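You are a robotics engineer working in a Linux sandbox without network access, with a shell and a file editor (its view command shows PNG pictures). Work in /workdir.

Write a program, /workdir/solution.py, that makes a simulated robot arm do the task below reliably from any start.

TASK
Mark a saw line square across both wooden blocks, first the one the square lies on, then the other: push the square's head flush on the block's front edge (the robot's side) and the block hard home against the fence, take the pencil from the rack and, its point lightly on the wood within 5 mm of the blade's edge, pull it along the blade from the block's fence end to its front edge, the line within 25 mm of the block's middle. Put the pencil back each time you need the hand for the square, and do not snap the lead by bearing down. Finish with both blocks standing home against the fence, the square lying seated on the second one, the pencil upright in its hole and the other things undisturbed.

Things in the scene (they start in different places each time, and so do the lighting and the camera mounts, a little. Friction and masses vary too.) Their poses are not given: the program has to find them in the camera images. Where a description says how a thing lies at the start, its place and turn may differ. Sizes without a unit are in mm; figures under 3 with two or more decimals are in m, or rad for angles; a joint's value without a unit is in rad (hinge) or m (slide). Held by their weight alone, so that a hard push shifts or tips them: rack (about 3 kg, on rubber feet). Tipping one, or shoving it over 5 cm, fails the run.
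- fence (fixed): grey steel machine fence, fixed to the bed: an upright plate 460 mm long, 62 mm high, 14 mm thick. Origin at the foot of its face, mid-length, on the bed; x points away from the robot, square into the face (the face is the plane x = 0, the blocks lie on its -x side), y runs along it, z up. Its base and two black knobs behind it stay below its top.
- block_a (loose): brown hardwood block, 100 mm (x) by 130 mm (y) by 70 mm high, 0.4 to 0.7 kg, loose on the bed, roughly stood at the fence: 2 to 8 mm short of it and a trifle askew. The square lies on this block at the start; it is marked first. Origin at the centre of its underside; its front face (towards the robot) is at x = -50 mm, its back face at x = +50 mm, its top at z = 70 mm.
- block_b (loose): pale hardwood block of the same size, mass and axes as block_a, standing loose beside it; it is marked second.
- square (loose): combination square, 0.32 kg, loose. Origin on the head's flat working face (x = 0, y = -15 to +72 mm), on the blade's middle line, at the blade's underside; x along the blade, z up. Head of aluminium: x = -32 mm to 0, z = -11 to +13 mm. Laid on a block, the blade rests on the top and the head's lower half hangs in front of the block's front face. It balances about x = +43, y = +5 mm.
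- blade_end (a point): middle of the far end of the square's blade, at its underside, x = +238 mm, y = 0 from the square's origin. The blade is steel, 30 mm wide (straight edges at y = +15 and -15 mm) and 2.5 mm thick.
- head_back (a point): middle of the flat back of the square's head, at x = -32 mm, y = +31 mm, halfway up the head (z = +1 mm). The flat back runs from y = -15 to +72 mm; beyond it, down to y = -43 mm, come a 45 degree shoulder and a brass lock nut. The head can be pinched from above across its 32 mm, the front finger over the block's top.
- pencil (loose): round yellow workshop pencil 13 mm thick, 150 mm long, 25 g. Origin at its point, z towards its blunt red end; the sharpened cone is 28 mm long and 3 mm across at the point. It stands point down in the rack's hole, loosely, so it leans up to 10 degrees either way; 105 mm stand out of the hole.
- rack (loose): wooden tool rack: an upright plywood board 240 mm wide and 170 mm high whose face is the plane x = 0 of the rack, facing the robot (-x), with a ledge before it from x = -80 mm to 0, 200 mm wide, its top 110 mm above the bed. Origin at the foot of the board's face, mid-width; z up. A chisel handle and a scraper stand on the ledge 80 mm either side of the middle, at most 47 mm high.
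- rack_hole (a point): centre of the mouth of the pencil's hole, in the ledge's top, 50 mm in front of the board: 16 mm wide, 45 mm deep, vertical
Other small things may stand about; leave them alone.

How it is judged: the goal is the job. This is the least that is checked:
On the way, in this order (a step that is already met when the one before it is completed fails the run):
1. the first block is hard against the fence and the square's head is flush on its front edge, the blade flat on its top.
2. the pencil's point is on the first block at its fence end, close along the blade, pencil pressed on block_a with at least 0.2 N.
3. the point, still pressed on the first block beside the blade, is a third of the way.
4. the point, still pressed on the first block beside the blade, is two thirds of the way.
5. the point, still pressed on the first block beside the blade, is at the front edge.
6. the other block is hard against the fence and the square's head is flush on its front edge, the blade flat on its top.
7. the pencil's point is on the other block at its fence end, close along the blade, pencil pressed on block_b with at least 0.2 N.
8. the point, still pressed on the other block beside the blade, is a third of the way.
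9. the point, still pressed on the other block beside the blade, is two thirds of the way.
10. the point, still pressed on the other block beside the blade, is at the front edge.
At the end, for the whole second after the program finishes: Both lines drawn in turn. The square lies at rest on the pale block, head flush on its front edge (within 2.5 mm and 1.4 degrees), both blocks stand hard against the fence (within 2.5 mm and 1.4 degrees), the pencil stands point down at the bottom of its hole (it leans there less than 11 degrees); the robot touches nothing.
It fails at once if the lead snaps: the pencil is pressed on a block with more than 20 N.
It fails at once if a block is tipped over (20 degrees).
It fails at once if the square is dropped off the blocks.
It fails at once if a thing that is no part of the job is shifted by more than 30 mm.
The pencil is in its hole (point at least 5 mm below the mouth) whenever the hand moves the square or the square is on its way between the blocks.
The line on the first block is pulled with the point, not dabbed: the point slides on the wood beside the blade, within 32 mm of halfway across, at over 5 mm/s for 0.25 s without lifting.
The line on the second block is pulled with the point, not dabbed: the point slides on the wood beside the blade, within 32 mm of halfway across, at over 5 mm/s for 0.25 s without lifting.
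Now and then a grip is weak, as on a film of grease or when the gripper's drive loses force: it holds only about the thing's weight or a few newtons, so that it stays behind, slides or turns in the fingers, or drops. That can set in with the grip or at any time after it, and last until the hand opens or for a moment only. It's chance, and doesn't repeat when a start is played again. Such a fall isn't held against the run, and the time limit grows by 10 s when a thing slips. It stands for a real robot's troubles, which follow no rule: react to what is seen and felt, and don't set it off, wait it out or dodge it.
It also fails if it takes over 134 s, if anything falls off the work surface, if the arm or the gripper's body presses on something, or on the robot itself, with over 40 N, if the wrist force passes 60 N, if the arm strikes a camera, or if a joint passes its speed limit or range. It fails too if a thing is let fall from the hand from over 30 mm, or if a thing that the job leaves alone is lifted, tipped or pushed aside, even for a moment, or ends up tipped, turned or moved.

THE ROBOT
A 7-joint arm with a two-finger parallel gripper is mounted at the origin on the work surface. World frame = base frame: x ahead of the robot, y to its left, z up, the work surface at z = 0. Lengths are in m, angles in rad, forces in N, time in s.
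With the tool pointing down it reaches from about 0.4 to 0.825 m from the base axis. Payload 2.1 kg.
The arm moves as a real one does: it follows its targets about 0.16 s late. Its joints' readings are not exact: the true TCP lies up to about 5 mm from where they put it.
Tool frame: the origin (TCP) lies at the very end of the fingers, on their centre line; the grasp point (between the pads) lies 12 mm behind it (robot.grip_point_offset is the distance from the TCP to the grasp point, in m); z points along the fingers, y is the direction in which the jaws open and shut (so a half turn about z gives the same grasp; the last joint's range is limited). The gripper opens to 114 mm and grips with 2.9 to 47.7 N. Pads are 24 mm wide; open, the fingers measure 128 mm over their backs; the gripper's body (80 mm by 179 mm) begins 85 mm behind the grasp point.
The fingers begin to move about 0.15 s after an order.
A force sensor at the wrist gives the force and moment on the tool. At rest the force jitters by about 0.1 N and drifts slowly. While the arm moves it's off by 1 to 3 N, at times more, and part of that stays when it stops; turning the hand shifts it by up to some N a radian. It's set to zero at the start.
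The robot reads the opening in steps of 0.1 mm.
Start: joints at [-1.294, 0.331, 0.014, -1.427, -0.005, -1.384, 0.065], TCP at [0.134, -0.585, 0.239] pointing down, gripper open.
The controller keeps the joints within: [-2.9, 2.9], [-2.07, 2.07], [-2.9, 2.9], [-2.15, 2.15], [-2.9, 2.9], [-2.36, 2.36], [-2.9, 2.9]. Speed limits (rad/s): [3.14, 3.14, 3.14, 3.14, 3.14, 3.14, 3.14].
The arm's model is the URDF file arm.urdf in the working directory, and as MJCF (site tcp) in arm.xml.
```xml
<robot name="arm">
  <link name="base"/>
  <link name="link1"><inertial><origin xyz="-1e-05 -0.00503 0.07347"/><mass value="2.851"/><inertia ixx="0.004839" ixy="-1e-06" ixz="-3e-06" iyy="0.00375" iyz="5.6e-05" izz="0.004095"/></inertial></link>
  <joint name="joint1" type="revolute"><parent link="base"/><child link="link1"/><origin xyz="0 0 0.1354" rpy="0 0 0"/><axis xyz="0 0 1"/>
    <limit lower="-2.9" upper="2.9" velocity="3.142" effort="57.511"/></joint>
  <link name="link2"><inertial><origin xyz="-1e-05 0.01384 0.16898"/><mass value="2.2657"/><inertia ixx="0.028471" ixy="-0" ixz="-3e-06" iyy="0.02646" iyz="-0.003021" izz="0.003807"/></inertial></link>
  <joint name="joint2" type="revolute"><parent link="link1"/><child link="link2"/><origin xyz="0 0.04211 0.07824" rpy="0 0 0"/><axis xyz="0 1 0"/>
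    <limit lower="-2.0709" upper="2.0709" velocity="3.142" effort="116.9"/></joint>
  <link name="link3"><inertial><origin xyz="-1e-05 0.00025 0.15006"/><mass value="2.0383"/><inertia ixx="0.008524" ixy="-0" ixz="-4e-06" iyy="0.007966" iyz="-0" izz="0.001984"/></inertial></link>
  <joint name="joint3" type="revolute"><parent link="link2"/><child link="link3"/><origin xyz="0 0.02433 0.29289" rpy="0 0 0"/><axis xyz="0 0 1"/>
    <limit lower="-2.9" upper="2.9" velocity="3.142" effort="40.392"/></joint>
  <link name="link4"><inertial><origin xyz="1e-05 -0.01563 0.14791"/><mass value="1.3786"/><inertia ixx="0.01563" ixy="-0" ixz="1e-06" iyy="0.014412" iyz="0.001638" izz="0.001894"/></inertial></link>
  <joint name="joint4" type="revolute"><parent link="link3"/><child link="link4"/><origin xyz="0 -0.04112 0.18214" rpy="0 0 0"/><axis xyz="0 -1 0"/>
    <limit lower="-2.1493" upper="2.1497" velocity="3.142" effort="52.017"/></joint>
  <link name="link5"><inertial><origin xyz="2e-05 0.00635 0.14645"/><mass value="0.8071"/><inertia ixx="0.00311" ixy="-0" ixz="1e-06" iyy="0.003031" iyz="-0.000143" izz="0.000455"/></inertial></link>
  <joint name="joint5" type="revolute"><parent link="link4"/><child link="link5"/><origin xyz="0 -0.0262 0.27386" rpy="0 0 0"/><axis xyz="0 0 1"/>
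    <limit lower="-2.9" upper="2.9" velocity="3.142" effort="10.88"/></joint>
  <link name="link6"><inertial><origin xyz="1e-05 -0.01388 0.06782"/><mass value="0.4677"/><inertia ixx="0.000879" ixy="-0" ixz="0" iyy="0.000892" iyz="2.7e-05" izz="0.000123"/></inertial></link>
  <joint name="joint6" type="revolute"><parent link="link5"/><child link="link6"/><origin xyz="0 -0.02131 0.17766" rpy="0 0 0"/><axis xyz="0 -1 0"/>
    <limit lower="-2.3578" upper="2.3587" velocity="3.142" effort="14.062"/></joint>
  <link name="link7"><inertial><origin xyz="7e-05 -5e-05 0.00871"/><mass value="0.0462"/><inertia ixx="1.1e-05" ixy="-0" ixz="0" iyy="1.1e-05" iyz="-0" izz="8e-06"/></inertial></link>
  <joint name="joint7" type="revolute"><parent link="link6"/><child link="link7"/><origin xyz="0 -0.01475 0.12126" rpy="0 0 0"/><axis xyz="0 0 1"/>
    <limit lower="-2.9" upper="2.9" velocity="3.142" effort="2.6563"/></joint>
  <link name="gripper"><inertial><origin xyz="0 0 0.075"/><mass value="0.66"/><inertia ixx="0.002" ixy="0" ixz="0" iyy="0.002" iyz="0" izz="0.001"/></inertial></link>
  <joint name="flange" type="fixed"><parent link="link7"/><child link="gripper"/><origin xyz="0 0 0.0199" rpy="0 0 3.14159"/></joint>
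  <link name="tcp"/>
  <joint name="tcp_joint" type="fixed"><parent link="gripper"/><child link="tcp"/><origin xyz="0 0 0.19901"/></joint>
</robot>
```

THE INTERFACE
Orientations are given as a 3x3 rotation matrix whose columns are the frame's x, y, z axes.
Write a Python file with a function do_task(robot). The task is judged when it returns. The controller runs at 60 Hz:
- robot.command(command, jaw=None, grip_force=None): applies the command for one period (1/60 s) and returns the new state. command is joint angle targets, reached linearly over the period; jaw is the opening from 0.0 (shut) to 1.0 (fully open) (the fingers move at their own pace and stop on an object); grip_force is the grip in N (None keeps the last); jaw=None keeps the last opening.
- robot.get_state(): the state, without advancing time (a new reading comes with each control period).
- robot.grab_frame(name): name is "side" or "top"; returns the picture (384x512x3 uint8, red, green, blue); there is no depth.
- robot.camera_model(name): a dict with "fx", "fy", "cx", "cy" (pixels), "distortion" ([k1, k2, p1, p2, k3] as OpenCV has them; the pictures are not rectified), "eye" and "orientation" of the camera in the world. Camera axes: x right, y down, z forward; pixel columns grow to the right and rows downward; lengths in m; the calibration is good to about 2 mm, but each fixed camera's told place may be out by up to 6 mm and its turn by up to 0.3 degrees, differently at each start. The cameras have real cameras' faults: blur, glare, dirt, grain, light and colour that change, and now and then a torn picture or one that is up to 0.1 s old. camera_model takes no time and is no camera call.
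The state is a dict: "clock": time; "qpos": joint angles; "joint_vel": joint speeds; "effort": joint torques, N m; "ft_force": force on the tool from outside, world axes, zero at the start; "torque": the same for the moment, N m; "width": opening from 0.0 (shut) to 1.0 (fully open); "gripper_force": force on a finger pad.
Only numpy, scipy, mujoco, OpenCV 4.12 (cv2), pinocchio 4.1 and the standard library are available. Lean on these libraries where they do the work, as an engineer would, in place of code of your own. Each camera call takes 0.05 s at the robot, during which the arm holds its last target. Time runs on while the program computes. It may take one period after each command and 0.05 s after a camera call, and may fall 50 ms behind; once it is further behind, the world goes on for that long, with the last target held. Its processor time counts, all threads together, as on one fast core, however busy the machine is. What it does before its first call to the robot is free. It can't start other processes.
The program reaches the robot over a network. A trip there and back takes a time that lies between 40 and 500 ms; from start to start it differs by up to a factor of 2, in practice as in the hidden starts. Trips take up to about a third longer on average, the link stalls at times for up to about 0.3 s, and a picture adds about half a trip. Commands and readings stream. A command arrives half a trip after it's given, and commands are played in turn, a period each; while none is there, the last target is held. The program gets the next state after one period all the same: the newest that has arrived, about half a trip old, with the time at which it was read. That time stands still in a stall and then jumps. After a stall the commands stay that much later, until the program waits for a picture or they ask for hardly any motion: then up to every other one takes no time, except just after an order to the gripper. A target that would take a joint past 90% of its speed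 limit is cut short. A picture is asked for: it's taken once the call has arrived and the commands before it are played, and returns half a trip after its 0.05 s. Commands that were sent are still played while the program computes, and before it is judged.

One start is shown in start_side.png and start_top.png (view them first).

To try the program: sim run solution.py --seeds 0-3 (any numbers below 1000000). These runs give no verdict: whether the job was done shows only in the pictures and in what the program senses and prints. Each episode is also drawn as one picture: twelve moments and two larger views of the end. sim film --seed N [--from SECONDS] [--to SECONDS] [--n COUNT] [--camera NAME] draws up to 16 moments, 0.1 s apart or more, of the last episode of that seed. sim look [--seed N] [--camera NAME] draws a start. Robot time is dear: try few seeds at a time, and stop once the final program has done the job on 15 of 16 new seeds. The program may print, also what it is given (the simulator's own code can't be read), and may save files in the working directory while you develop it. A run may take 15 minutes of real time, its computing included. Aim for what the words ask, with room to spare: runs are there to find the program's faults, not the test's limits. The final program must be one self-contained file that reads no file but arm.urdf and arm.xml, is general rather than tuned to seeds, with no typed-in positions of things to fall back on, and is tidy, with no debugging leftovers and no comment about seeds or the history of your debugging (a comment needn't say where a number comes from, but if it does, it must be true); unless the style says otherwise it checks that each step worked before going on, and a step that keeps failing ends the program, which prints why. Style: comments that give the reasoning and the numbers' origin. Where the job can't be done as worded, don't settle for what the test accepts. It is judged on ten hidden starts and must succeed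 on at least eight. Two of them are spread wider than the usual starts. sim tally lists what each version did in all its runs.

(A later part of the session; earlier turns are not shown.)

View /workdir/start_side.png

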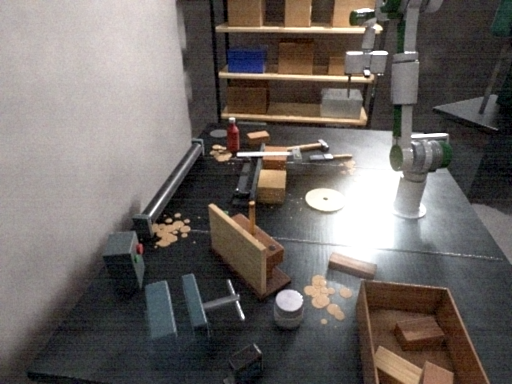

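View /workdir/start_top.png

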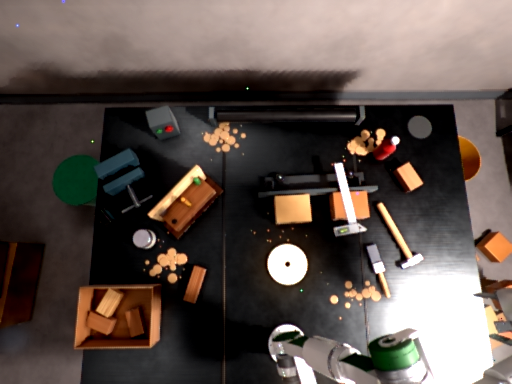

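```bash
cd /workdir; cat > tb.py <<'E'
import pickle,sys
from vis import *
np.set_printoptions(suppress=True,linewidth=200,precision=1)
for s in sys.argv[1:]:
    d=pickle.load(open(f'runs/s{s}.pic','rb')); J=d['job']; T=Camera(d['cam']['top']); f=J['fence']
    for k,b in enumerate(J['blocks']):
        y=relative(f,b)[1]; sq=compose(f,(-.1,y+.012,0)); out=[]
        for n,t,p,im,fn in d['pics']:
            if n=='top':
                g=b if t<4 else compose(f,(-.052,y,0))
                cut=uncovered(pieces(BLOCK_EDGES),g,sq)
                out.append(f'{t:.0f}s{relative(f,refine((T,im.astype(np.float32)),cut,g))*[1e3,1e3,57.3]-[-50,y*1e3,0]}')
        print(s,'AB'[k],*out[1:])
E
python tb.py 2 3 4 5 7 8; python pl2.py runs/s3.log 8.5 14.5 p.png
```

View /workdir/p.png

```text
2 A 1s[-6.6 -0.  -0.9] 16s[-0.9 -1.7  0.5] 47s[-0.9 -1.7  0.3] 65s[-1.1 -1.8  0.5] 92s[-0.6 -1.8  0.9]
2 B 1s[-7.  -0.3 -0. ] 16s[-7.2 -0.4  0.1] 47s[-7.3 -0.4 -0.1] 65s[-0.8 -2.1  0.3] 92s[-0.9 -2.1  0.1]
3 A 1s[-5.7 -0.  -1.2] 16s[-0.5 -1.5  0.3] 44s[-0.6 -1.5  0.3] 61s[-0.5 -1.5  0.3] 84s[-0.6 -1.5  0.3]
3 B 1s[-7.3  0.  -0.2] 16s[-7.4  0.  -0.2] 44s[-7.3 -0.  -0.2] 61s[-0.4 -0.8 -0.6] 84s[-0.4 -0.8 -0.7]
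4 A 1s[-4.6  0.1 -0.9] 19s[-0.2 -1.6 -0. ] 53s[ 0.  -1.5 -0.1] 71s[-0.2 -1.6 -0. ] 95s[-0.2 -1.5 -0. ]
4 B 1s[-6.1 -0.1  0.2] 19s[-6.  -0.1  0.2] 53s[-5.9 -0.   0.3] 71s[-0.6 -1.  -0. ] 95s[-0.5 -1.   0. ]
5 A 1s[-7.8 -0.  -1.6] 17s[-1.3 -1.6  0.2] 45s[-1.3 -1.6  0.1] 57s[-1.3 -1.6  0.1] 69s[-1.3 -1.6  0.2] 92s[-1.3 -1.6  0.2]
5 B 1s[-8.1 -0.1 -0.5] 17s[-8.  -0.4 -0.4] 45s[-8.  -0.3 -0.5] 57s[-7.9 -0.3 -0.5] 69s[-0.4 -1.8  0.2] 92s[-0.4 -1.8  0.2]
7 A 1s[-5.8 -0.1  1. ] 17s[-0.4 -0.3 -0.2] 80s[-0.5 -0.3 -0.2] 97s[-0.5 -0.3 -0.3]
7 B 1s[-7.1 -0.1 -0.3] 17s[-7.  -0.1 -0.3] 80s[-7.  -0.1 -0.2] 97s[-0.3 -1.3  0.1]
8 A 1s[-6.  -0.2  0.5] 16s[-0.6 -1.7 -0. ] 48s[-0.6 -1.6 -0.1] 65s[-0.1 -1.7  0.2] 89s[-0.1 -1.6  0.2]
8 B 1s[-6.7  0.1 -0.5] 16s[-6.8  0.1 -0.5] 48s[-7.   0.1 -0.4] 65s[ 0.8 -2.   0.5] 89s[ 0.3 -2.   0.4]
```

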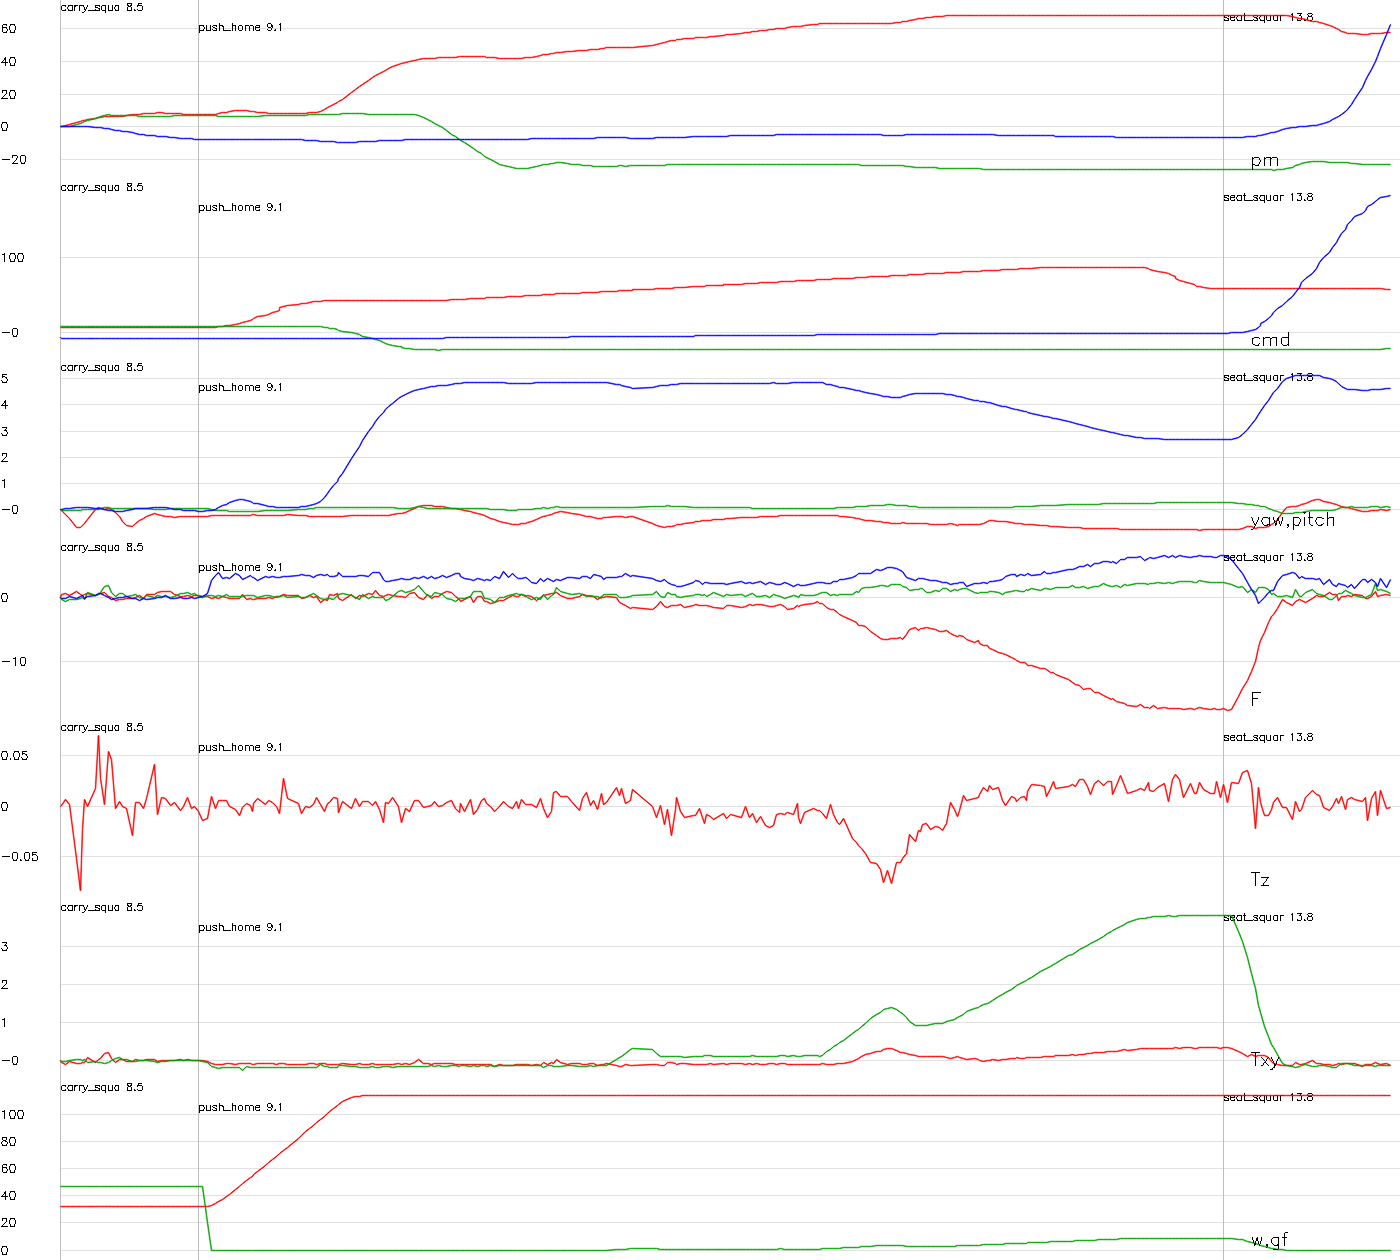

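```bash
cd /workdir; cat vis.py arm.py job.py > solution.py; python - <<'E'
from solution import *
class R:
    def get_state(s): return dict(qpos=np.array([0,.33,.017,-1.43,0,-1.38,0]),clock=0,width=1,ft_force=np.zeros(3))
for q3 in(-.6,-.3,.017,.3,.6,.9,1.2):
    a=Arm(R()); p=a.target.copy(); t=hand([.55,0,.075],-np.pi/2)
    for u in np.linspace(0,1,60): a.joints[2]=u*q3; a.joints=a.inverse(p+u*(t-p))
    j=a.joints.round(2)
    try:
        while 1: t[0]-=.002; a.joints=a.inverse(t)
    except Failed: print(q3,round(t[0],3),a.joints.round(2),j)
E
```

```text
-0.6 0.362 [ 0.7   0.11 -0.6  -2.13  0.08 -0.92  1.62] [ 0.51  0.53 -0.6  -1.68  0.34 -1.04  1.38]
-0.3 0.38 [ 0.39  0.09 -0.3  -2.13  0.03 -0.92  1.64] [ 0.3   0.43 -0.3  -1.73  0.14 -1.01  1.52]
0.017 0.4 [ 0.08  0.08  0.02 -2.14 -0.   -0.92  1.66] [ 0.05  0.36  0.02 -1.78 -0.01 -1.    1.64]
0.3 0.418 [-0.19  0.08  0.3  -2.14 -0.03 -0.93  1.69] [-0.18  0.33  0.3  -1.83 -0.11 -1.    1.74]
0.6 0.438 [-0.46  0.09  0.6  -2.14 -0.06 -0.93  1.74] [-0.42  0.31  0.6  -1.88 -0.21 -1.01  1.83]
0.9 0.454 [-0.72  0.1   0.9  -2.14 -0.1  -0.94  1.8 ] [-0.66  0.33  0.9  -1.92 -0.3  -1.03  1.94]
1.2 0.468 [-0.97  0.14  1.2  -2.14 -0.16 -0.96  1.89] [-0.88  0.39  1.2  -1.96 -0.41 -1.08  2.07]
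```

```bash
cd /workdir; cat > arm.py <<'E'


# ---------------------------------------------------------------- the arm
PERIOD = 1 / 60
SERVO_LAG = 0.16
FULL_OPENING = 0.114
JOINT_LIMITS = np.array([2.9, 2.07, 2.9, 2.149, 2.9, 2.357, 2.9]) - 0.012  # the readings are a little off
TRAVEL_Z = 0.27  # clears the pencil in the rack (0.215), and a held pencil clears the rack's board


class Failed(Exception):
    """A step did not work; the text says why."""


def hand(position, yaw, pitch=0.0, roll=0.0):
    """A hand pose. Without pitch and roll it points down; at yaw 0 the jaws shut along the world's y."""
    return np.array([*position, yaw, pitch, roll])


def tool_axes(pose):
    return Rotation.from_euler('ZYX', pose[3:]).as_matrix() * [1, -1, -1]


def moved(pose, by):
    return pose + [*by, 0, 0, 0]


def at_height(pose, z):
    return moved(pose, (z - pose[2]) * UP)


def polar(pose):
    return np.array([np.hypot(*pose[:2]), np.arctan2(pose[1], pose[0]), *pose[2:]])


def cartesian(pose):
    return np.array([pose[0] * np.cos(pose[1]), pose[0] * np.sin(pose[1]), *pose[2:]])


def ease(u):
    """Minimum-jerk progress; its speed peaks at 1.9 times the mean."""
    u = min(max(u, 0), 1)
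    return u ** 3 * (10 - 15 * u + 6 * u * u)


class Arm:
    """Streams hand poses to the robot and keeps what it reports, which is a round trip behind."""

    def __init__(self, robot):
        self.model = mujoco.MjModel.from_xml_path('arm.xml')
        self.data = mujoco.MjData(self.model)
        self.robot = robot
        self.trip, self.trips = 0.5, []  # the longest stated, until a picture has timed it
        self.opening, self.grip = FULL_OPENING, 20.0
        self.poses, self.forces, self.torques, self.pad_forces = [], [], [], []
        self.read(robot.get_state())
        self.joints = np.array(robot.get_state()['qpos'])
        self.target = self.pose

    def forward(self, joints):
        self.data.qpos[:] = joints
        mujoco.mj_kinematics(self.model, self.data)
        return self.data.site_xpos[0].copy(), self.data.site_xmat[0].reshape(3, 3).copy()

    def pose_of(self, joints):
        position, axes = self.forward(joints)
        return hand(position, *Rotation.from_matrix(axes * [1, -1, -1]).as_euler('ZYX'))

    def jacobian(self, joints, point):
        """How a point that is fixed to the hand moves and turns with each joint."""
        self.forward(joints)
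        mujoco.mj_comPos(self.model, self.data)
        rates = np.zeros((6, 7))
        mujoco.mj_jac(self.model, self.data, rates[:3], rates[3:], point, self.model.site_bodyid[0])
        return rates

    def inverse(self, pose, joints):
        """Joint 3 stays put, so a pose always gets the same joint angles, and with them the same small error."""
        joints, axes, free = joints.copy(), tool_axes(pose), [0, 1, 3, 4, 5, 6]
        for _ in range(30):
            position, now = self.forward(joints)
            error = np.append(pose[:3] - position, cv2.Rodrigues(axes @ now.T)[0])
            if np.abs(error).max() < 2e-5 and (np.abs(joints) < JOINT_LIMITS).all():
                return joints
            change = np.linalg.solve(self.jacobian(joints, position)[:, free], error)
            joints[free] += change / max(1, np.abs(change).max() / 0.2)
        raise Failed(f'the hand pose {np.round(pose, 3)} is out of reach')

    def read(self, state):
        self.clock, self.width = state['clock'], state['width'] * FULL_OPENING
        self.pose = self.pose_of(state['qpos'])
        self.poses.append(self.pose)
        self.forces.append(state['ft_force'])
        self.torques.append(state['torque'])
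        self.pad_forces.append(state['gripper_force'])

    def force(self, samples=4):
        return np.mean(self.forces[-samples:], 0)

    def torque(self, samples=4):
        return np.mean(self.torques[-samples:], 0)

    def step(self, pose=None):
        if pose is not None:
            self.joints, self.target = self.inverse(pose, self.joints), np.array(pose)
        self.read(self.robot.command(self.joints, self.opening / FULL_OPENING, self.grip))

    def hold(self, seconds):
        for _ in range(round(seconds / PERIOD)):
            self.step()

    def shown_at(self, extra=0.0):
        """The clock of the first reading that should show what the last command did."""
        return self.clock + self.trip + SERVO_LAG + extra

    def wait(self, until, unless=lambda: False):
        while self.clock < until and not unless():
            self.step()

    def arrive(self):
        """Wait until the readings show the hand at rest on its target. A stall in the link can make that late."""
        self.wait(self.shown_at())
        self.wait(self.clock + 0.8, lambda: len(self.poses) > 6 and abs(self.poses[-6][2] - self.target[2]) < 0.0012)

    def go(self, *poses, pace=1.0, arc=False):
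        """Move through poses, in lines or in arcs about the base. Legs overlap a little, which rounds the corners."""
        into, back = (polar, cartesian) if arc else (np.array, np.array)
        start, legs, end = into(self.target), [], 0.0
        for a, b in zip((self.target, *poses), poses):
            if np.allclose(a, b, atol=1e-5):
                continue
            swing = (polar(b) - polar(a))[1]
            turning = max(abs(swing), abs(swing - (b - a)[3]))  # joints 1 and 7, both kept under 2.5 rad/s
            seconds = max(0.22 + 1.5 * np.linalg.norm((b - a)[:3]) ** 0.5, 0.2 + 0.75 * turning) / pace
            begin = end - 0.25 * min(seconds, legs[-1][1]) if legs else 0.0
            legs.append((begin, seconds, into(b) - into(a)))
            end = begin + seconds
        for t in np.arange(1, end / PERIOD + 1) * PERIOD:
            self.step(back(start + sum(ease((t - begin) / seconds) * change for begin, seconds, change in legs)))

    def travel(self, pose, z=TRAVEL_Z):
        """Up, across at a safe height, and down."""
        self.go(at_height(self.target, max(z, self.target[2])), at_height(pose, z), pose, arc=True)

    def go_joints(self, joints, seconds):
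        start = self.joints
        for t in np.arange(1, seconds / PERIOD + 1) * PERIOD:
            self.joints = start + ease(t / seconds) * (joints - start)
            self.step()
        self.target = self.pose_of(joints)

    def reach_in_to(self, radius):
        """By the model, the hand gets no nearer the base than 0.40 m, less 62 mm for each radian of joint 3."""
        if radius < 0.40:
            joints = self.joints.copy()
            joints[2] = -min((0.40 - radius) / 0.062, 1.1)
            self.go_joints(self.inverse(self.target, joints), 0.3 - 0.8 * joints[2])

    def creep(self, direction, speed, distance, felt):
        """Move in a line until felt() says stop. Returns whether it did."""
        for _ in range(round(distance / speed / PERIOD)):
            self.step(moved(self.target, direction * speed * PERIOD))
            if felt():
                return True
        self.wait(self.shown_at(0.3), felt)
        return felt()

    def close(self, grip):
        """Shut the jaws and return the width at which they stop."""
        self.opening, self.grip = 0.0, grip
        self.wait(self.shown_at(1.2), lambda: self.pad_forces[-1] > 0.7 * grip or self.width < 0.001)
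        self.hold(0.1)
        return self.width

    def release(self, opening):
        self.opening = opening
        self.hold(0.35)  # the fingers start 0.15 s late

    def holding(self, width, since=-1):
        """Whether the jaws are shut on a thing this wide and have kept about the force that was ordered."""
        return abs(self.width - width) < 0.002 and min(self.pad_forces[since:]) > 0.6 * self.grip

    def picture(self, name):
        """Take a picture. That costs one and a half trips and 0.05 s, so it also times the link."""
        before = self.robot.get_state()['clock']
        image = self.robot.grab_frame(name).astype(np.float32)
        self.read(self.robot.get_state())
        self.trips.append((self.clock - before - 0.05) / 1.5)
        self.trip = float(np.clip(np.median(self.trips), 0.05, 0.6))
        return image
E
cat > job.py <<'E'


# ---------------------------------------------------------------- the job
GAP = 0.0033          # point's centre to blade's edge: about midway between touching and the 5 mm allowed
BLADE_OFFSET = 0.013  # blade's middle from the block's, which puts the line 5 mm off the middle on the other side
HEAD_PINCH = (-HEAD_THICK / 2, 0.040)  # the pad is then 13 mm from the blade and 20 mm from the head's end
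HEAD_PUSH = 0.009     # near the square's balance point, and well inside the stretch of face that meets the block
HELD_LENGTH = 0.064   # pencil below the fingertips; its other end stays 11 mm short of the gripper's body
PRESS = 2.0           # N on the point. It drags about as hard, and 4.5 N was seen to turn it in the fingers
END_MARGIN = 0.005    # the line stops this short of each edge; 2 mm from the front the cone would shove the head
FIRM_GRIP = 47.0
WRIST_TO_POINT = 0.28  # the lever on which the force sensor feels the point's drag, from measured strokes
TRIES = 4
MM_DEG = np.array([1e3, 1e3, 180 / np.pi])


class Job:
    def __init__(self, robot):
        self.arm = Arm(robot)
        self.top, self.side = Camera(robot.camera_model('top')), Camera(robot.camera_model('side'))
        self.offset = np.zeros(3)  # added to what the top camera sees, gives the arm's coordinates; found by touch
        self.edge = None           # middle of the blade's edge over the block, as felt, in the arm's coordinates
        self.carried_edge = None   # where that edge should be after the hand has carried the square
        self.hole = None           # the hole's mouth in the arm's coordinates
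        self.pencil = None         # the held pencil: its point's tool z and x, and its lean
        self.pencil_bias = None    # the side camera's error in those three

    def say(self, text):
        print(f'{self.arm.clock:6.1f} s  {text}')

    def attempt(self, step, recover):
        for left in reversed(range(TRIES)):
            try:
                return step()
            except Failed as reason:
                if not left:
                    raise
                self.say(f'trying again, because {reason}')
                recover()

    def reach(self, frame, x, y, z):
        """The arm's coordinates for a place in the frame of a thing that the camera has seen."""
        return place(frame, [x, y, z]) + self.offset

    def seat_of(self, block):
        """Where the square belongs on a block that is home, as the camera would see it."""
        return compose(self.fence, (-BLOCK_X, relative(self.fence, block)[1] + BLADE_OFFSET, 0))

    # ------------------------------------------------------------ looking
    def view(self, name):
        return getattr(self, name), self.arm.picture(name)

    def look_round(self):
        """Find everything, and confirm it in a second picture, since one may be torn or lost in glare."""
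        top, side = self.view('top'), self.view('side')
        self.rack, rack_score = find_rack(top)
        align_side(*side, self.rack)
        poses, score = find_work(top, side)
        if min(score, rack_score) < 0.3:  # right matches have scored 0.36 or more
            raise Failed('the cameras show no clear fence, blocks, square and rack')
        top = self.view('top')
        again = refine_work(top, *poses)
        rack = refine(top, pieces(RACK_EDGES['top']), self.rack)
        for a, b, slack in ((poses[0], again[0], (4, 20, 0.35)), (poses[3], again[3], (5, 4, 2.5)),
                            (self.rack, rack, (4, 4, 2))):
            if (np.abs(relative(a, b)) * MM_DEG > slack).any():
                raise Failed('two pictures disagree')
        self.fence, *self.blocks, self.square = (poses + again) / 2

    def survey(self):
        self.attempt(lambda: self.attempt(self.look_round, lambda: None), lambda: self.arm.hold(0.5))
        self.ahead, self.left = turn('z', self.fence[2]).T[:2]
        self.seen_hole = place(self.rack, [HOLE_X, 0, LEDGE_TOP])
        # The held pencil is inspected near the rack, where the side camera has the open bench behind it.
        x, y = self.fence[0] - 0.23, self.seen_hole[1]
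        y = np.copysign(max(abs(y), np.sqrt(max(0.48 ** 2 - x * x, 0))), y)
        self.show = hand([x, y, TRAVEL_Z], self.fence[2])
        # The head is set down up to 21 mm short of its seat, and the camera may be 13 mm out.
        self.arm.reach_in_to(min(np.hypot(*place(pose, [HEAD_PINCH[0] - back, HEAD_PINCH[1], 0])[:2]) for pose, back in
                                 [(self.square, 0.013)] + [(self.seat_of(block), 0.034) for block in self.blocks]))

    def square_lies_at(self, expected, slack):
        """Whether the square is within slack (mm, mm, degrees) of a pose. A bad answer is checked twice more."""
        for _ in range(3):
            pose, score = locate(self.view('top'), SQUARE_EDGES, expected, 0.015, 4)
            self.sharp = score > 0.5  # in glare only part of the outline shows, and the fit is rougher
            if score > 0.2 and (np.abs(relative(expected, pose)) * MM_DEG < np.array(slack) * (2 - self.sharp)).all():
                self.square = pose
                return True
        return False

    def find_square_again(self):
        """Let go, move out of the cameras' way and find the square on either block."""
        arm = self.arm
        arm.release(max(arm.opening, 0.07))
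        arm.travel(self.show)
        for _ in range(3):
            _, self.square, score = find_square(self.view('top'), self.view('side'), self.blocks, self.fence[2], 0.075)
            balance = place(self.square, SQUARE_BALANCE)
            if score > 0.3 and any((np.abs(relative(block, balance)[:2]) < [BX, BY]).all() for block in self.blocks):
                return
        raise Failed('the square no longer lies on a block')

    def see_standing_pencil(self):
        """The hand's pitch that matches the lean of the pencil in its hole."""
        for _ in range(3):
            lean, score = find_standing_pencil(*self.view('side'), self.seen_hole, tool_axes(self.show))
            if score > 0.22:  # seen: 0.32 or more with the pencil, 0.16 or less without
                return -lean
        raise Failed('the pencil is not in its hole')

    def see_held_pencil(self, turned=0.0):
        """The held pencil's pose as the side camera has it, or None if glare hides it."""
        arm = self.arm
        arm.travel(self.show + [0, 0, 0, turned, 0, 0])
        arm.hold(0.3)  # the arm lags, and a picture may be 0.1 s old
        for _ in range(2):
            pose, score = find_held_pencil(*self.view('side'), self.seen_show, tool_axes(self.show))
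            if arm.width < PENCIL_RADIUS:
                raise Failed('the pencil has slipped out of the fingers')
            if score > 0.05:  # seen: 0.10 in the worst glare
                return pose
        return None

    def inspect_pencil(self):
        seen = self.see_held_pencil()
        if seen is None:
            self.say('the held pencil does not show in the picture; taking it to be as it was')
            return
        seen = seen - (0 if self.pencil_bias is None else self.pencil_bias)
        if abs(seen[0] - self.pencil[0]) < 0.007:  # the camera is poorer at the length than grasp and touch are
            seen[0] = self.pencil[0]
        self.pencil = seen

    # ------------------------------------------------------------ the square
    def feel_height(self):
        """Touch the blade with the front finger; its height is known, so this gives the arm's error in z."""
        arm = self.arm
        top = BLOCK_TOP + BLADE_THICK
        arm.opening = FULL_OPENING
        arm.travel(hand(self.reach(self.square, 0, 0, top + 0.007), self.square[2] - np.pi / 2))
        arm.arrive()
        free = arm.force(6)
        if not arm.creep(-UP, 0.007, 0.015, lambda: (arm.force(3) - free)[2] > 3.5):
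            raise Failed('the finger did not find the blade')
        self.offset[2] = arm.pose[2] - top
        arm.go(at_height(arm.target, arm.pose[2] + 0.005))

    def carry_square(self, block, gap):
        """Pinch the head and lay the square straight on a block, a gap short of its seat."""
        arm = self.arm
        z = BLOCK_TOP + 0.002
        pinch = hand(self.reach(self.square, *HEAD_PINCH, z), self.square[2] - np.pi / 2)
        down = hand(self.reach(self.seat_of(block), HEAD_PINCH[0] - gap, HEAD_PINCH[1], z), self.fence[2] - np.pi / 2)
        arm.opening = 0.064
        arm.travel(pinch, arm.target[2])
        arm.arrive()
        free = arm.torque(6)
        if abs(arm.close(FIRM_GRIP) - HEAD_THICK) > 0.003:
            raise Failed(f'the jaws shut at {arm.width * 1e3:.1f} mm, not on the head')
        lift = 0.007 * UP  # low, so that a square that slips only drops back on the wood
        arm.go(moved(pinch, lift + min((down - pinch)[:3] @ self.ahead, 0) * self.ahead))
        arm.arrive()
        # Its weight, 59 mm ahead of the pads, makes 0.185 N m: a much cleaner sign than the force itself.
        if (arm.torque(6) - free) @ self.left < 0.11 or not arm.holding(HEAD_THICK):
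            arm.go(moved(arm.target, -lift))
            raise Failed('the hand does not carry the square')
        begun = len(arm.poses)
        arm.go(moved(down, lift), down)
        arm.hold(0.15)
        held = arm.holding(HEAD_THICK, begun)
        arm.release(FULL_OPENING)
        self.carried_edge = None if self.edge is None or not held else self.edge + (down - pinch)[:3]
        self.edge = None
        if not held:
            raise Failed('the grip went slack while carrying the square')

    def push_home(self, block, gap):
        """Push on the head's back with the rear finger alone, so that square and block are free to turn flush.

        Returns a point on the block's front face, in the arm's coordinates.
        """
        arm = self.arm
        # Rolled by 5 degrees, the open hand's front finger rides 10 mm higher, clear of the blade.
        start = hand(self.reach(self.seat_of(block), -HEAD_THICK - gap - 0.005, HEAD_PUSH, BLOCK_TOP - 0.002),
                     self.fence[2] - np.pi / 2, roll=np.radians(5))
        finger = np.array([0, FULL_OPENING / 2, 0])
        start = moved(start, -tool_axes(start) @ finger)
        arm.go(moved(start, self.left * ((arm.target - start)[:3] @ self.left)), start, pace=0.8)
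        free = arm.force(20)

        def push():
            return (free - arm.force()) @ self.ahead

        # The arm gives downwards as it pushes, hence the rising line. Sliding was seen to take about 7 N. The force
        # grows by another 7 N before the stop arrives, and a block that is home does not move in that time.
        for force in (11, 19):
            if not arm.creep(self.ahead + 0.15 * UP, 0.016, gap + 0.045, lambda: push() > force):
                raise Failed('the square met no firm stop')
            first = arm.pose
            arm.wait(arm.shown_at())
            stop = arm.pose
            if (stop - first)[:3] @ self.ahead < 0.001 and push() > 11:
                arm.go(moved(arm.target, self.ahead * ((stop - arm.target)[:3] @ self.ahead - 0.010)), pace=1.2)
                return stop[:3] + tool_axes(stop) @ finger + HEAD_THICK * self.ahead
        raise Failed('the block does not come to rest at the fence')

    def seat_square(self, block):
        """Square flush and block home. Leaves the hand over the rack, out of the top camera's way."""
        seat = self.seat_of(block)
        # The block is up to 8 mm short of the fence. Until a push has been felt, the arm's x is uncertain too.
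        gap = np.clip(-BX - relative(self.fence, block)[0], 0.004, 0.008) + (0.013 if self.hole is None else 0.006)
        self.carry_square(block, gap)
        error = (self.push_home(block, gap) - self.reach(seat, 0, 0, 0)) @ self.ahead
        if abs(error) > 0.020:
            raise Failed(f'the push stopped {error * 1e3:.0f} mm from where the camera has the seat')
        self.arm.travel(self.over_hole(self.offset + error * self.ahead))
        if not self.square_lies_at(seat, (5, 12, 1.0)):
            raise Failed('the square does not lie seated')
        self.offset += error * self.ahead

    # ------------------------------------------------------------ the pencil
    def over_hole(self, offset):
        return at_height(hand(self.seen_hole + offset if self.hole is None else self.hole, self.fence[2]), TRAVEL_Z)

    def point_at(self, point):
        """The hand pose that stands the held pencil upright with its point there."""
        length, across, lean = self.pencil
        pose = hand(point, self.fence[2], lean)
        return moved(pose, -tool_axes(pose) @ [across, 0, length])

    def point(self, pose):
        return pose[:3] + tool_axes(pose) @ [self.pencil[1], 0, self.pencil[0]]

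    def check_grip(self):
        if not self.arm.holding(2 * PENCIL_RADIUS):
            raise Failed('the grip on the pencil has gone slack')

    def take_pencil(self):
        """Grip the pencil with the jaws shutting across the line to be drawn, so that they centre it that way."""
        arm = self.arm
        arm.opening, lean = 0.048, 0.0
        if self.hole is None:
            self.hole = self.seen_hole + self.offset
        if arm.target[2] > TRAVEL_Z - 0.01:  # otherwise the open fingers are still round the pencil
            arm.travel(self.over_hole(self.offset))
            lean = self.see_standing_pencil()
        grasp = hand(self.hole, self.fence[2], lean)
        grasp = moved(grasp, -tool_axes(grasp)[:, 2] * (HELD_LENGTH - HOLE_DEPTH))
        arm.go(at_height(grasp, max(grasp[2], arm.target[2] - 0.02)), grasp)
        arm.hold(0.1)
        if abs(arm.close(15) - 2 * PENCIL_RADIUS) > 0.002:  # lightly at first, to spare the rack
            raise Failed(f'the jaws shut at {arm.width * 1e3:.1f} mm, not on the pencil')
        # A hole that is off to one side pulls the hand over, all but the 1.5 mm of play that the pencil has in it.
        pulled = (arm.pose - grasp)[:3] @ self.left
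        pulled = (pulled + np.clip(pulled, -0.0015, 0.0015)) * self.left
        self.hole = self.hole + pulled
        self.pencil, arm.grip = np.array([HELD_LENGTH, 0, 0]), FIRM_GRIP
        arm.go(moved(grasp, pulled + 0.004 * UP), at_height(moved(grasp, pulled), TRAVEL_Z))
        if self.pencil_bias is None:
            # A quarter turn shows the camera the direction in which the jaws centre the pencil. There it must lie
            # on the tool's axis, so whatever the camera says instead is error.
            self.offset += self.left * ((self.hole - self.seen_hole - self.offset) @ self.left)
            self.seen_show = self.show[:3] - self.offset
            seen = self.see_held_pencil(np.pi / 2)
            if seen is not None and arm.holding(2 * PENCIL_RADIUS):
                self.pencil_bias = np.clip(seen - self.pencil, [-0.012, -0.012, -0.07], [0.008, 0.012, 0.07])
        self.inspect_pencil()
        self.check_grip()
        if self.pencil[0] > HELD_LENGTH + 0.007 or abs(self.pencil[2]) > 0.25:
            raise Failed('the pencil has slid in the fingers')
        self.hole = self.hole + self.ahead * np.clip(self.pencil[1] - HOLE_DEPTH * self.pencil[2], -0.004, 0.004)

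    def put_back(self):
        """Stand the pencil in its hole and open the fingers."""
        arm = self.arm
        arm.travel(self.point_at(self.hole + 0.005 * UP))
        free = arm.force(10)
        if arm.creep(-UP, 0.018, 0.010, lambda: (arm.force() - free)[2] > 5):  # the cone finds the way from 6 mm off
            raise Failed('the point missed the hole')
        arm.go(self.point_at(self.hole - (HOLE_DEPTH - 0.002) * UP), pace=0.7)
        arm.hold(0.15)
        arm.release(0.048)
        self.pencil = None

    def give_up_grip(self):
        """After a failed try. A weak grip is only cured by a new one, and for that the pencil goes in its hole."""
        arm = self.arm
        if self.pencil is not None and arm.width > PENCIL_RADIUS:
            if not np.allclose(arm.target, self.show):
                self.inspect_pencil()
            self.attempt(self.put_back, self.inspect_pencil)
        else:
            arm.release(0.048)
            arm.go(at_height(arm.target, TRAVEL_Z))
            self.pencil = None

    # ------------------------------------------------------------ the line
    def feel_blade(self, spot):
        """Lower the point on the blade's top. That height is known, so this measures the held length."""
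        arm = self.arm
        arm.travel(self.point_at(spot + 0.0025 * UP))
        arm.arrive()
        free = arm.force(6)

        def touching():
            self.check_grip()
            return (arm.force() - free)[2] > 1.8

        # With 4 N/mm in the arm (measured) and a stop that comes 0.7 s late, this speed makes about 8 N.
        if not arm.creep(-UP, 0.0025, 0.016, touching):
            raise Failed('the point did not find the blade')
        self.pencil[0] += self.point(arm.pose)[2] - spot[2]
        arm.go_joints(self.swung(arm.joints, spot - 0.002 * UP, 0.007), 0.3)

    def swung(self, joints, spot, lift=0.0):
        """Joint angles that bring the point level with a spot and as far across, and then lift it, by joints 1 and 2.

        Joints that reverse together stick for different times, which throws the point 2 mm about; one alone can't.
        """
        now = self.point(self.arm.pose_of(joints))
        across = np.array([self.left, UP])
        rates = across @ self.arm.jacobian(joints, now)[:3, :2]
        return joints + np.pad(np.linalg.solve(rates, across @ (spot - now)) + [0, lift / rates[1, 1]], (0, 5))

    def tap(self, spot, depth):
        """Dip the point below the blade's top, short of the wood. Returns its lowest place and its force there."""
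        arm = self.arm
        low = spot - depth * UP
        high = self.swung(arm.joints, low, 0.007)  # a much smaller move would be swallowed by the joint's friction
        begun = len(arm.poses)
        arm.go_joints(high, 0.3 if abs(high[0] - arm.joints[0]) < 0.008 else 0.5)
        arm.go_joints(self.swung(high, low), 0.4)
        arm.hold(0.25)
        arm.go_joints(high, 0.3)

        def heights():
            return np.array([pose[2] for pose in arm.poses[begun:]]) - self.point_at(spot)[2]

        def dip():
            """The readings from where the point comes down, if it has done so and is no longer sinking."""
            z = heights()
            down = np.flatnonzero((z < 0.001) & (np.maximum.accumulate(z) > 0.0025))
            return down if len(down) > 15 and z[down[-10]] - z[-1] < 0.00005 else None

        arm.wait(arm.shown_at(0.5), lambda: dip() is not None)
        self.check_grip()
        if dip() is None:
            raise Failed('the arm did not follow a tap')
        down, press = dip(), np.array(arm.forces[begun:])[:, 2]
        lowest = self.point(arm.poses[begun + down[heights()[down].argmin()]])
        return lowest, np.sort(press[down])[-5:].mean() - np.median(press[heights() > 0.001])

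    def feel_edge(self, block):
        """Find the blade's edge by tapping and bisection; the cameras were seen to be up to 13 mm out."""
        guess, stride = self.reach(self.square, BX, -BLADE_HALF, 0), 0.0028
        if self.edge is not None:
            guess = self.edge
        elif self.carried_edge is not None and abs((self.carried_edge - guess) @ self.left) < 0.006:
            guess, stride = (guess + self.carried_edge) / 2, 0.0014
        middle = self.reach(self.seat_of(block), BX, 0, BLOCK_TOP + BLADE_THICK)
        guess = middle + self.left * ((guess - middle) @ self.left)
        self.feel_blade(guess + 0.009 * self.left)
        if self.edge is not None:
            return
        # The taps show the point to act as a ball. It stays on the blade up to 0.7 mm outside the edge, and to
        # sink past the blade's top it must be nearly its radius outside.
        least, most, y, depth = -np.inf, np.inf, 0.0, 0.0017
        for _ in range(10):
            lowest, press = self.tap(guess + (y - 0.001) * self.left, depth)
            at, sunk = (lowest - guess) @ self.left, guess[2] - lowest[2]
            if sunk > 0.0008:
                least = max(least, at + min(0.0014, 0.0004 + 0.8 * sunk))
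                if press > 2.0 and sunk < 0.0014:  # hanging on the very edge
                    most = min(most, at + 0.0016)
            elif press > 1.6:
                most = min(most, at + 0.0007)
            else:
                depth += 0.0004
                continue
            if most - least < 0.0013:
                self.edge = guess + (least + most) / 2 * self.left
                self.offset += self.left * ((self.edge - self.reach(self.square, BX, -BLADE_HALF, 0)) @ self.left)
                return
            if least > 0.009:  # this is where the blade was felt a moment ago
                raise Failed('the pencil has slid up in the fingers')
            y = (least + most) / 2 if np.isfinite(most - least) else most - stride if most < np.inf else least + stride
        raise Failed('the taps did not find the edge of the blade')

    def pull_line(self):
        arm = self.arm
        along, beside = turn('z', self.square[2] if self.sharp else self.fence[2]).T[:2]
        length = BLOCK_X - 2 * END_MARGIN
        start = self.edge - GAP * beside + length / 2 * along - BLADE_THICK * UP
        # Gliding in at 45 degrees turns each joint the way it will turn in the stroke, so none sticks at the start.
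        glide = along + UP
        arm.go(self.point_at(start + 0.007 * glide))
        arm.go(self.point_at(start + 0.002 * glide), pace=0.7)
        begun, ready = len(arm.poses), arm.shown_at(0.3)
        free = None
        for height in np.arange(0.002, -0.0005, -0.0018 * PERIOD):
            arm.step(self.point_at(start + height * glide))
            if free is None and arm.clock > ready:
                free = arm.force(15), arm.torque(15)
        free_force, free_torque = free or (arm.force(15), arm.torque(15))

        def press(samples):
            """The force is noisy; the drag, which the moment gives, is about as large and far cleaner."""
            drag = (free_torque - arm.torque(samples)) @ beside / WRIST_TO_POINT
            return ((arm.force(samples) - free_force)[2] + drag) / 2

        done, level, z, speed, error = 0.0005, -0.0005, -0.0005, 0.0018, 0.0
        steer_from, give_up = arm.shown_at(0.5), arm.shown_at(8)
        record, lifting = [], 0
        while not record or record[-1][0] < length - 0.002:
            speed = min(speed + 0.03 * PERIOD, 0.024, 0.003 + np.sqrt(2 * 0.05 * (length - done)))
            done = min(length, done + speed * PERIOD)
            if arm.clock > steer_from:  # gains low enough for a force that is read over half a second late
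                error = PRESS - press(4)
                level -= 0.00022 * PERIOD * error
            z += 0.12 * (level - 0.00012 * error - z)
            arm.step(self.point_at(start - done * along + z * UP))
            pulled, stray, height = (self.point(arm.pose) - start) @ np.c_[-along, beside, UP]
            self.check_grip()
            if height < -0.0025 or arm.clock > give_up:
                raise Failed('the pencil gives way in the fingers')
            if pulled > 0.002:
                record.append((pulled, stray, press(8)))
                if height > 0.0016:
                    self.edge = None
                    raise Failed('the point is on the blade, not on the wood')
        arm.go(moved(arm.target, 0.02 * UP + 0.012 * along))  # up and back, away from the head

        _, strays, presses = np.transpose(record)
        if presses.min() < 0.35:
            raise Failed('the point did not stay on the wood')
        self.say(f'line pulled with {presses.min():.1f} to {presses.max():.1f} N, '
                 f'{(GAP - strays.max()) * 1e3:.1f} to {(GAP - strays.min()) * 1e3:.1f} mm from the edge as felt')

    def draw(self, block):
        self.take_pencil()
        self.feel_edge(block)
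        self.pull_line()
        before = self.pencil
        self.inspect_pencil()
        if self.pencil[1] - before[1] > 0.006:
            raise Failed('the pencil turned in the fingers, so the line fell short')

    def mark(self, block):
        """One line, and the pencil back in the rack. Returns whether the square stayed seated."""
        self.attempt(lambda: self.seat_square(block), self.find_square_again)
        self.attempt(lambda: self.draw(block), self.give_up_grip)
        stayed = self.square_lies_at(self.square, (2.5, 3.0, 0.9))
        self.attempt(self.put_back, self.inspect_pencil)
        self.arm.go(at_height(self.arm.target, TRAVEL_Z))
        self.see_standing_pencil()
        return stayed

    def run(self):
        self.survey()
        self.feel_height()
        for name, block in zip(('first', 'second'), self.blocks):
            if not self.mark(block):
                self.say('the square moved during the stroke; marking this block again')
                self.find_square_again()
                if not self.mark(block):
                    raise Failed('the square keeps moving during the stroke')
            self.say(f'{name} block marked')


def do_task(robot):
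    try:
        Job(robot).run()
    except Failed as reason:
        print('Stopped, because', reason)
E
python - <<'E'
s=open('vis.py').read()
a=s.index("    blocks = [refine(top, uncovered(pieces(BLOCK_EDGES), block, square), (*block[:2], row[2]))"); b=s.index("def find_rack")
s=s[:a]+'''    blocks = [np.append(block[:2], row[2]) for block in ((right, left)[first], (right, left)[1 - first])]

    # The blocks stand 2 to 8 mm short of the fence, which tells its plate from the lines of its base.
    scores, poses = search([top], FENCE_EDGES, around(compose(row, (BX + 0.005, 0, 0)), 0.04), fan(row[2], 3.6, 0.6))
    gaps = (poses[..., :2] - row[:2]) @ [np.cos(row[2]), np.sin(row[2])] - BX
    fence, fence_score = best(scores * (np.abs(gaps - 0.005) < 0.008), poses)
    return refine_work(top, fence, *blocks, square), min(pair_score / 2, square_score, fence_score)


def refine_work(view, fence, first, second, square):
    cut = uncovered(pieces(FENCE_EDGES), fence, square)
    for block in (first, second):  # the blocks hide the upper edge of the fence's face
        seen = place(relative(block, fence), cut)
        cut = cut[~((cut[:, :, 0] < 1e-6) & (np.abs(seen[..., 1]) < BY + 0.01)).any(1)]
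    return np.array([refine(view, cut, fence),
                     *(refine(view, uncovered(pieces(BLOCK_EDGES), block, square), block) for block in (first, second)),
                     refine(view, pieces(SQUARE_EDGES), square)])


'''+s[b:]
s=s.replace("BOARD_HALF, BOARD_TOP =","SQUARE_BALANCE = (0.043, 0.005, 0.0)\nBOARD_HALF, BOARD_TOP =").replace("fft, special","fft")
s='''"""Mark a line square across two blocks with a combination square and a pencil.

The line must lie between touching the blade and 5 mm from it, while the cameras and the arm are each some 5 mm
out. So the cameras only say roughly where things are, and each exact figure is found by touch:
  height        a finger touches the blade;
  front edge    one finger pushes square and block home, and notes where they stop;
  blade's edge  the pencil's own point taps across it.
Everything the program senses is over half a second old by the time its answer acts, which sets the slow speeds.
"""
'''+s
open('vis.py','w').write(s)
s=open('job.py').read()
s=s.replace("record, lifting = [], 0","record = []").replace("        begun, ready = len(arm.poses), arm.shown_at(0.3)\n        free = None\n","        ready, free = arm.shown_at(0.3), None\n")
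open('job.py','w').write(s)
E
cat > devtail.py <<'E'


import pickle, sys, time, os
LOG=[]; PICS=[]; JOBS=[]; SAVED=[]
_step=Arm.step; _pic=Arm.picture
def _save():
    J=JOBS[-1]; robot=J.arm.robot; cam=J._cam; key=int(cam['top']['eye'][0]*1e7); print('KEY',key); SAVED.append(1)
    pickle.dump(LOG,open(f'runs/k{key}.log','wb'))
    pickle.dump(dict(cam=cam,pics=PICS,shift=J.side.shift,job={k:v for k,v in vars(J).items() if isinstance(v,(np.ndarray,float,list))}),open(f'runs/k{key}.pic','wb'))
def _s(self,pose=None):
    _step(self,pose); f=sys._getframe(1)
    while f and not isinstance(f.f_locals.get('self'),Job): f=f.f_back
    LOG.append((f.f_code.co_name[:10],self.clock,self.target[:3].copy(),self.pose[:3].copy(),np.array(self.forces[-1]),np.array(self.torques[-1]),self.width*1e3,self.pad_forces[-1],self.joints.copy(),self.joints.copy(),self.joints*0,self.pose.copy()))
    if self.clock>132.5 and not SAVED: _save()
def _p(self,name):
    im=_pic(self,name); PICS.append((name,self.clock,self.target.copy(),im.astype(np.uint8),sys._getframe(2).f_code.co_name)); return im
Arm.step=_s; Arm.picture=_p
_do=do_task; _init=Job.__init__
def _i(self,robot): _init(self,robot); JOBS.append(self); self._cam={n:robot.camera_model(n) for n in('top','side')}
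Job.__init__=_i
def _wrap(owner,name,show):
    f=getattr(owner,name) if owner else globals()[name]
    def g(*a,**k):
        r=f(*a,**k); t=show(JOBS[-1],a,r)
        if t: JOBS[-1].say('   . '+t)
        return r
    setattr(owner,name,g) if owner else globals().__setitem__(name,g)
R=lambda x,n=1:np.round(x,n).tolist()
_wrap(None,'locate',lambda J,a,r:f'square {R(relative(a[2],r[0])*MM_DEG,2)} {r[1]:.2f}' if a[3]==0.015 and a[4]==4 else '')
_wrap(None,'find_held_pencil',lambda J,a,r:f'held {R(r[0]*MM_DEG)} {r[1]:.2f}')
_wrap(None,'find_standing_pencil',lambda J,a,r:f'standing {r[0]*57.3:.1f} {r[1]:.2f}')
_wrap(Job,'tap',lambda J,a,r:f'tap cmd-lowest y,z {R(((a[1]-r[0])@np.c_[J.left,UP])*1e3,2)} y {r[0]@J.left*1e3:.2f} F {r[1]:.1f}')
_wrap(Job,'feel_edge',lambda J,a,r:f'edge {J.edge@J.left*1e3:.2f} L {J.pencil[0]*1e3:.1f} offset {R(J.offset*1e3)} trip {J.arm.trip:.2f} q3 {J.arm.joints[2]:.2f}')
def do_task(robot):
    try: _do(robot)
    finally: _save()
E
cat > probe.py <<'E'

_pl=Job.pull_line; N=[0]
def _probe(self):
    _pl(self); arm=self.arm; N[0]+=1
    along,beside=turn('z',self.square[2]).T[:2]
    def feel(p0,d,dist):
        arm.go(self.point_at(p0+.006*UP)); arm.go(self.point_at(p0-.003*d+.0005*UP),pace=.6); arm.go(self.point_at(p0),pace=.6); arm.wait(arm.shown_at(.4)); t0=arm.torque(12)
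        ok=arm.creep(d,.001,dist,lambda:np.linalg.norm((arm.torque(3)-t0)[:2])>.09); p=self.point(arm.pose); arm.go(moved(arm.target,-.003*d)); arm.go(moved(arm.target,.008*UP))
        return ok,R((p-self.edge)@np.c_[along,beside,UP]*1e3,2)
    x=(.038,-.030)[(N[0]+int(self._cam['top']['eye'][0]*1e7))%2]
    self.say(f'PROBE side {feel(self.edge+x*along-.004*beside-.0016*UP,beside,.005)}')
    if N[0]==2: self.say(f'PROBE head {feel(self.edge-.044*along-GAP*beside-.0016*UP,-along,.009)}')
Job.pull_line=_probe
E
./go.sh 11,118,6 probe.py
```

```text
seed 11: ran (138.51 s, 1.02 s of it while the program computed)
  peaks (forces smoothed over 0.04 s; joint_speed as a share of its limit): {'wrist_N': 20.55, 'joint_speed': 0.78}
  printed:
      19.1 s     . square [-0.06, -4.21, -0.01] 0.37
      19.6 s     . standing -0.4 0.46
      24.7 s     . held [55.0, 2.9, -2.4] 0.06
      26.8 s     . held [53.0, 3.2, 0.6] 0.07
      32.9 s     . tap cmd-lowest y,z [0.58, 1.58] y 202.69 F 0.5
      34.3 s     . tap cmd-lowest y,z [-1.34, 0.39] y 207.23 F 5.4
      35.8 s     . tap cmd-lowest y,z [-0.17, 0.53] y 205.19 F 6.1
      37.1 s     . tap cmd-lowest y,z [-0.2, 0.69] y 204.19 F 5.9
      37.1 s     . edge 204.49 L 63.4 offset [11.1, 1.0, 3.3] trip 0.27 q3 -0.58
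      44.5 s  line pulled with 1.4 to 3.4 N, 2.3 to 4.7 mm from the edge as felt
      50.7 s  PROBE side (True, [38.04, -1.9, -1.59])
      53.1 s     . held [52.0, 3.1, -0.1] 0.06
      53.6 s     . square [-0.15, -0.48, 0.06] 0.50
      58.5 s     . standing -6.5 0.39
      58.5 s  first block marked
      70.9 s     . square [-1.9, 2.93, -0.21] 0.28
      71.4 s     . standing -6.7 0.49
      75.9 s     . held [56.0, 9.7, 2.2] 0.07
      75.9 s  trying again, because the grip on the pencil has gone slack
      83.3 s     . held [54.9, 5.1, -3.0] 0.05
      86.8 s  trying again, because the grip on the pencil has gone slack
      89.4 s     . held [58.0, 7.3, -1.4] 0.07
      96.8 s     . held [50.0, 3.2, -0.5] 0.05
      97.3 s     . held [52.0, 3.7, -0.4] 0.05
     104.1 s     . tap cmd-lowest y,z [-0.08, 0.65] y -8.54 F 5.3
     105.5 s     . tap cmd-lowest y,z [-0.15, 1.51] y -10.09 F 0.3
     105.5 s     . edge -8.27 L 62.0 offset [10.7, -0.7, 3.3] trip 0.28 q3 -0.58
     112.9 s  line pulled with 0.8 to 4.3 N, 3.2 to 3.5 mm from the edge as felt
     119.2 s  PROBE side (True, [-30.14, -1.51, -1.71])
     128.4 s  PROBE head (True, [-49.47, -3.3, -1.55])
     130.9 s     . held [51.0, 2.9, -2.2] 0.05
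     131.4 s     . square [1.42, -0.26, 0.15] 0.35
    KEY 3047537
     136.7 s     . standing -3.8 0.49
     136.7 s  second block marked
    KEY 3047537
seed 118: ran (122.02 s, 0.48 s of it while the program computed)
  peaks (forces smoothed over 0.04 s; joint_speed as a share of its limit): {'wrist_N': 21.45, 'joint_speed': 0.66}
  printed:
      18.9 s     . square [-0.54, -2.45, 0.01] 0.37
      19.5 s     . standing 0.2 0.52
      24.8 s     . held [62.0, 4.0, 0.5] 0.20
      27.1 s     . held [64.0, 2.8, 0.1] 0.23
      33.8 s     . tap cmd-lowest y,z [0.51, 0.46] y -209.21 F 5.6
      35.4 s     . tap cmd-lowest y,z [0.77, 1.18] y -213.08 F 0.6
      36.9 s     . tap cmd-lowest y,z [0.12, 0.6] y -211.24 F 5.5
      36.9 s     . edge -211.14 L 63.4 offset [5.6, -3.4, 3.2] trip 0.34 q3 0.02
      44.3 s  line pulled with 1.4 to 3.5 N, 2.6 to 3.5 mm from the edge as felt
      50.5 s  PROBE side (True, [-29.97, -1.67, -1.57])
      53.4 s     . held [62.0, 2.9, 0.5] 0.26
      53.9 s     . square [0.03, 0.21, -0.05] 0.35
      59.2 s     . standing -1.6 0.52
      59.2 s  first block marked
      72.6 s     . square [-0.67, -1.43, -0.17] 0.49
      73.2 s     . standing -1.6 0.49
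      78.0 s     . held [65.0, 2.9, -0.8] 0.23
      84.6 s     . tap cmd-lowest y,z [0.82, 1.75] y -39.14 F 0.3
      86.2 s     . tap cmd-lowest y,z [0.23, 0.42] y -37.57 F 4.5
      86.2 s     . edge -37.31 L 63.2 offset [5.6, -2.7, 3.2] trip 0.34 q3 0.02
      93.8 s  line pulled with 0.9 to 4.0 N, 2.7 to 3.5 mm from the edge as felt
     100.3 s  PROBE side (True, [38.04, -1.64, -1.74])
     111.8 s  PROBE head (True, [-50.71, -3.45, -1.48])
     114.5 s     . held [61.0, 4.5, 1.0] 0.21
     115.1 s     . square [0.04, 0.26, -0.09] 0.51
     120.4 s     . standing -3.4 0.50
     120.4 s  second block marked
    KEY 3129698
seed 6: ran (120.17 s, 0.51 s of it while the program computed)
  peaks (forces smoothed over 0.04 s; joint_speed as a share of its limit): {'wrist_N': 21.3, 'joint_speed': 0.7}
  printed:
      18.0 s     . square [-0.7, -2.05, 0.1] 0.83
      18.4 s     . standing 1.4 0.63
      23.6 s     . held [61.0, 2.1, -0.3] 0.52
      25.8 s     . held [61.9, -1.3, -3.4] 0.55
      31.9 s     . tap cmd-lowest y,z [0.93, 0.42] y 114.64 F 5.5
      33.3 s     . tap cmd-lowest y,z [0.08, 1.35] y 111.46 F -0.0
      34.8 s     . tap cmd-lowest y,z [0.84, 1.43] y 112.26 F 0.6
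      36.2 s     . tap cmd-lowest y,z [-0.15, 0.61] y 113.65 F 5.5
      36.2 s     . edge 114.00 L 63.6 offset [5.6, 1.7, 3.1] trip 0.28 q3 0.02
      43.6 s  line pulled with 1.9 to 3.3 N, 2.3 to 4.4 mm from the edge as felt
      50.2 s  PROBE side (True, [-29.93, -1.29, -1.6])
      52.6 s     . held [61.0, 1.3, -0.6] 0.55
      53.1 s     . square [0.08, -0.1, 0.03] 0.84
      57.9 s     . standing -2.9 0.60
      57.9 s  first block marked
      70.4 s     . square [-0.3, 3.92, -0.17] 0.68
      70.9 s     . standing -2.8 0.60
      75.2 s     . held [61.9, -1.1, -3.1] 0.56
      81.5 s     . tap cmd-lowest y,z [1.07, 1.74] y -109.15 F 0.3
      83.0 s     . tap cmd-lowest y,z [0.67, 1.19] y -108.02 F 0.9
      84.4 s     . tap cmd-lowest y,z [0.14, 0.44] y -106.41 F 5.2
      84.4 s     . edge -106.19 L 63.6 offset [4.2, 0.9, 3.1] trip 0.29 q3 0.02
      91.8 s  line pulled with 1.4 to 3.5 N, 2.8 to 3.4 mm from the edge as felt
      97.5 s  PROBE side (True, [37.99, -2.25, -1.59])
     110.5 s  PROBE head (np.False_, [-52.18, -3.44, -1.56])
     113.1 s     . held [62.0, 1.7, -2.3] 0.60
     113.7 s     . square [-0.06, 0.41, -0.04] 0.63
     118.5 s     . standing -2.8 0.54
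     118.5 s  second block marked
    KEY 3349120
seed 6 drawn, picture: /workdir/pics/film_41_6.png
seed 11 drawn, picture: /workdir/pics/film_41_11.png
seed 118 drawn, picture: /workdir/pics/film_41_118.png
3 run
```

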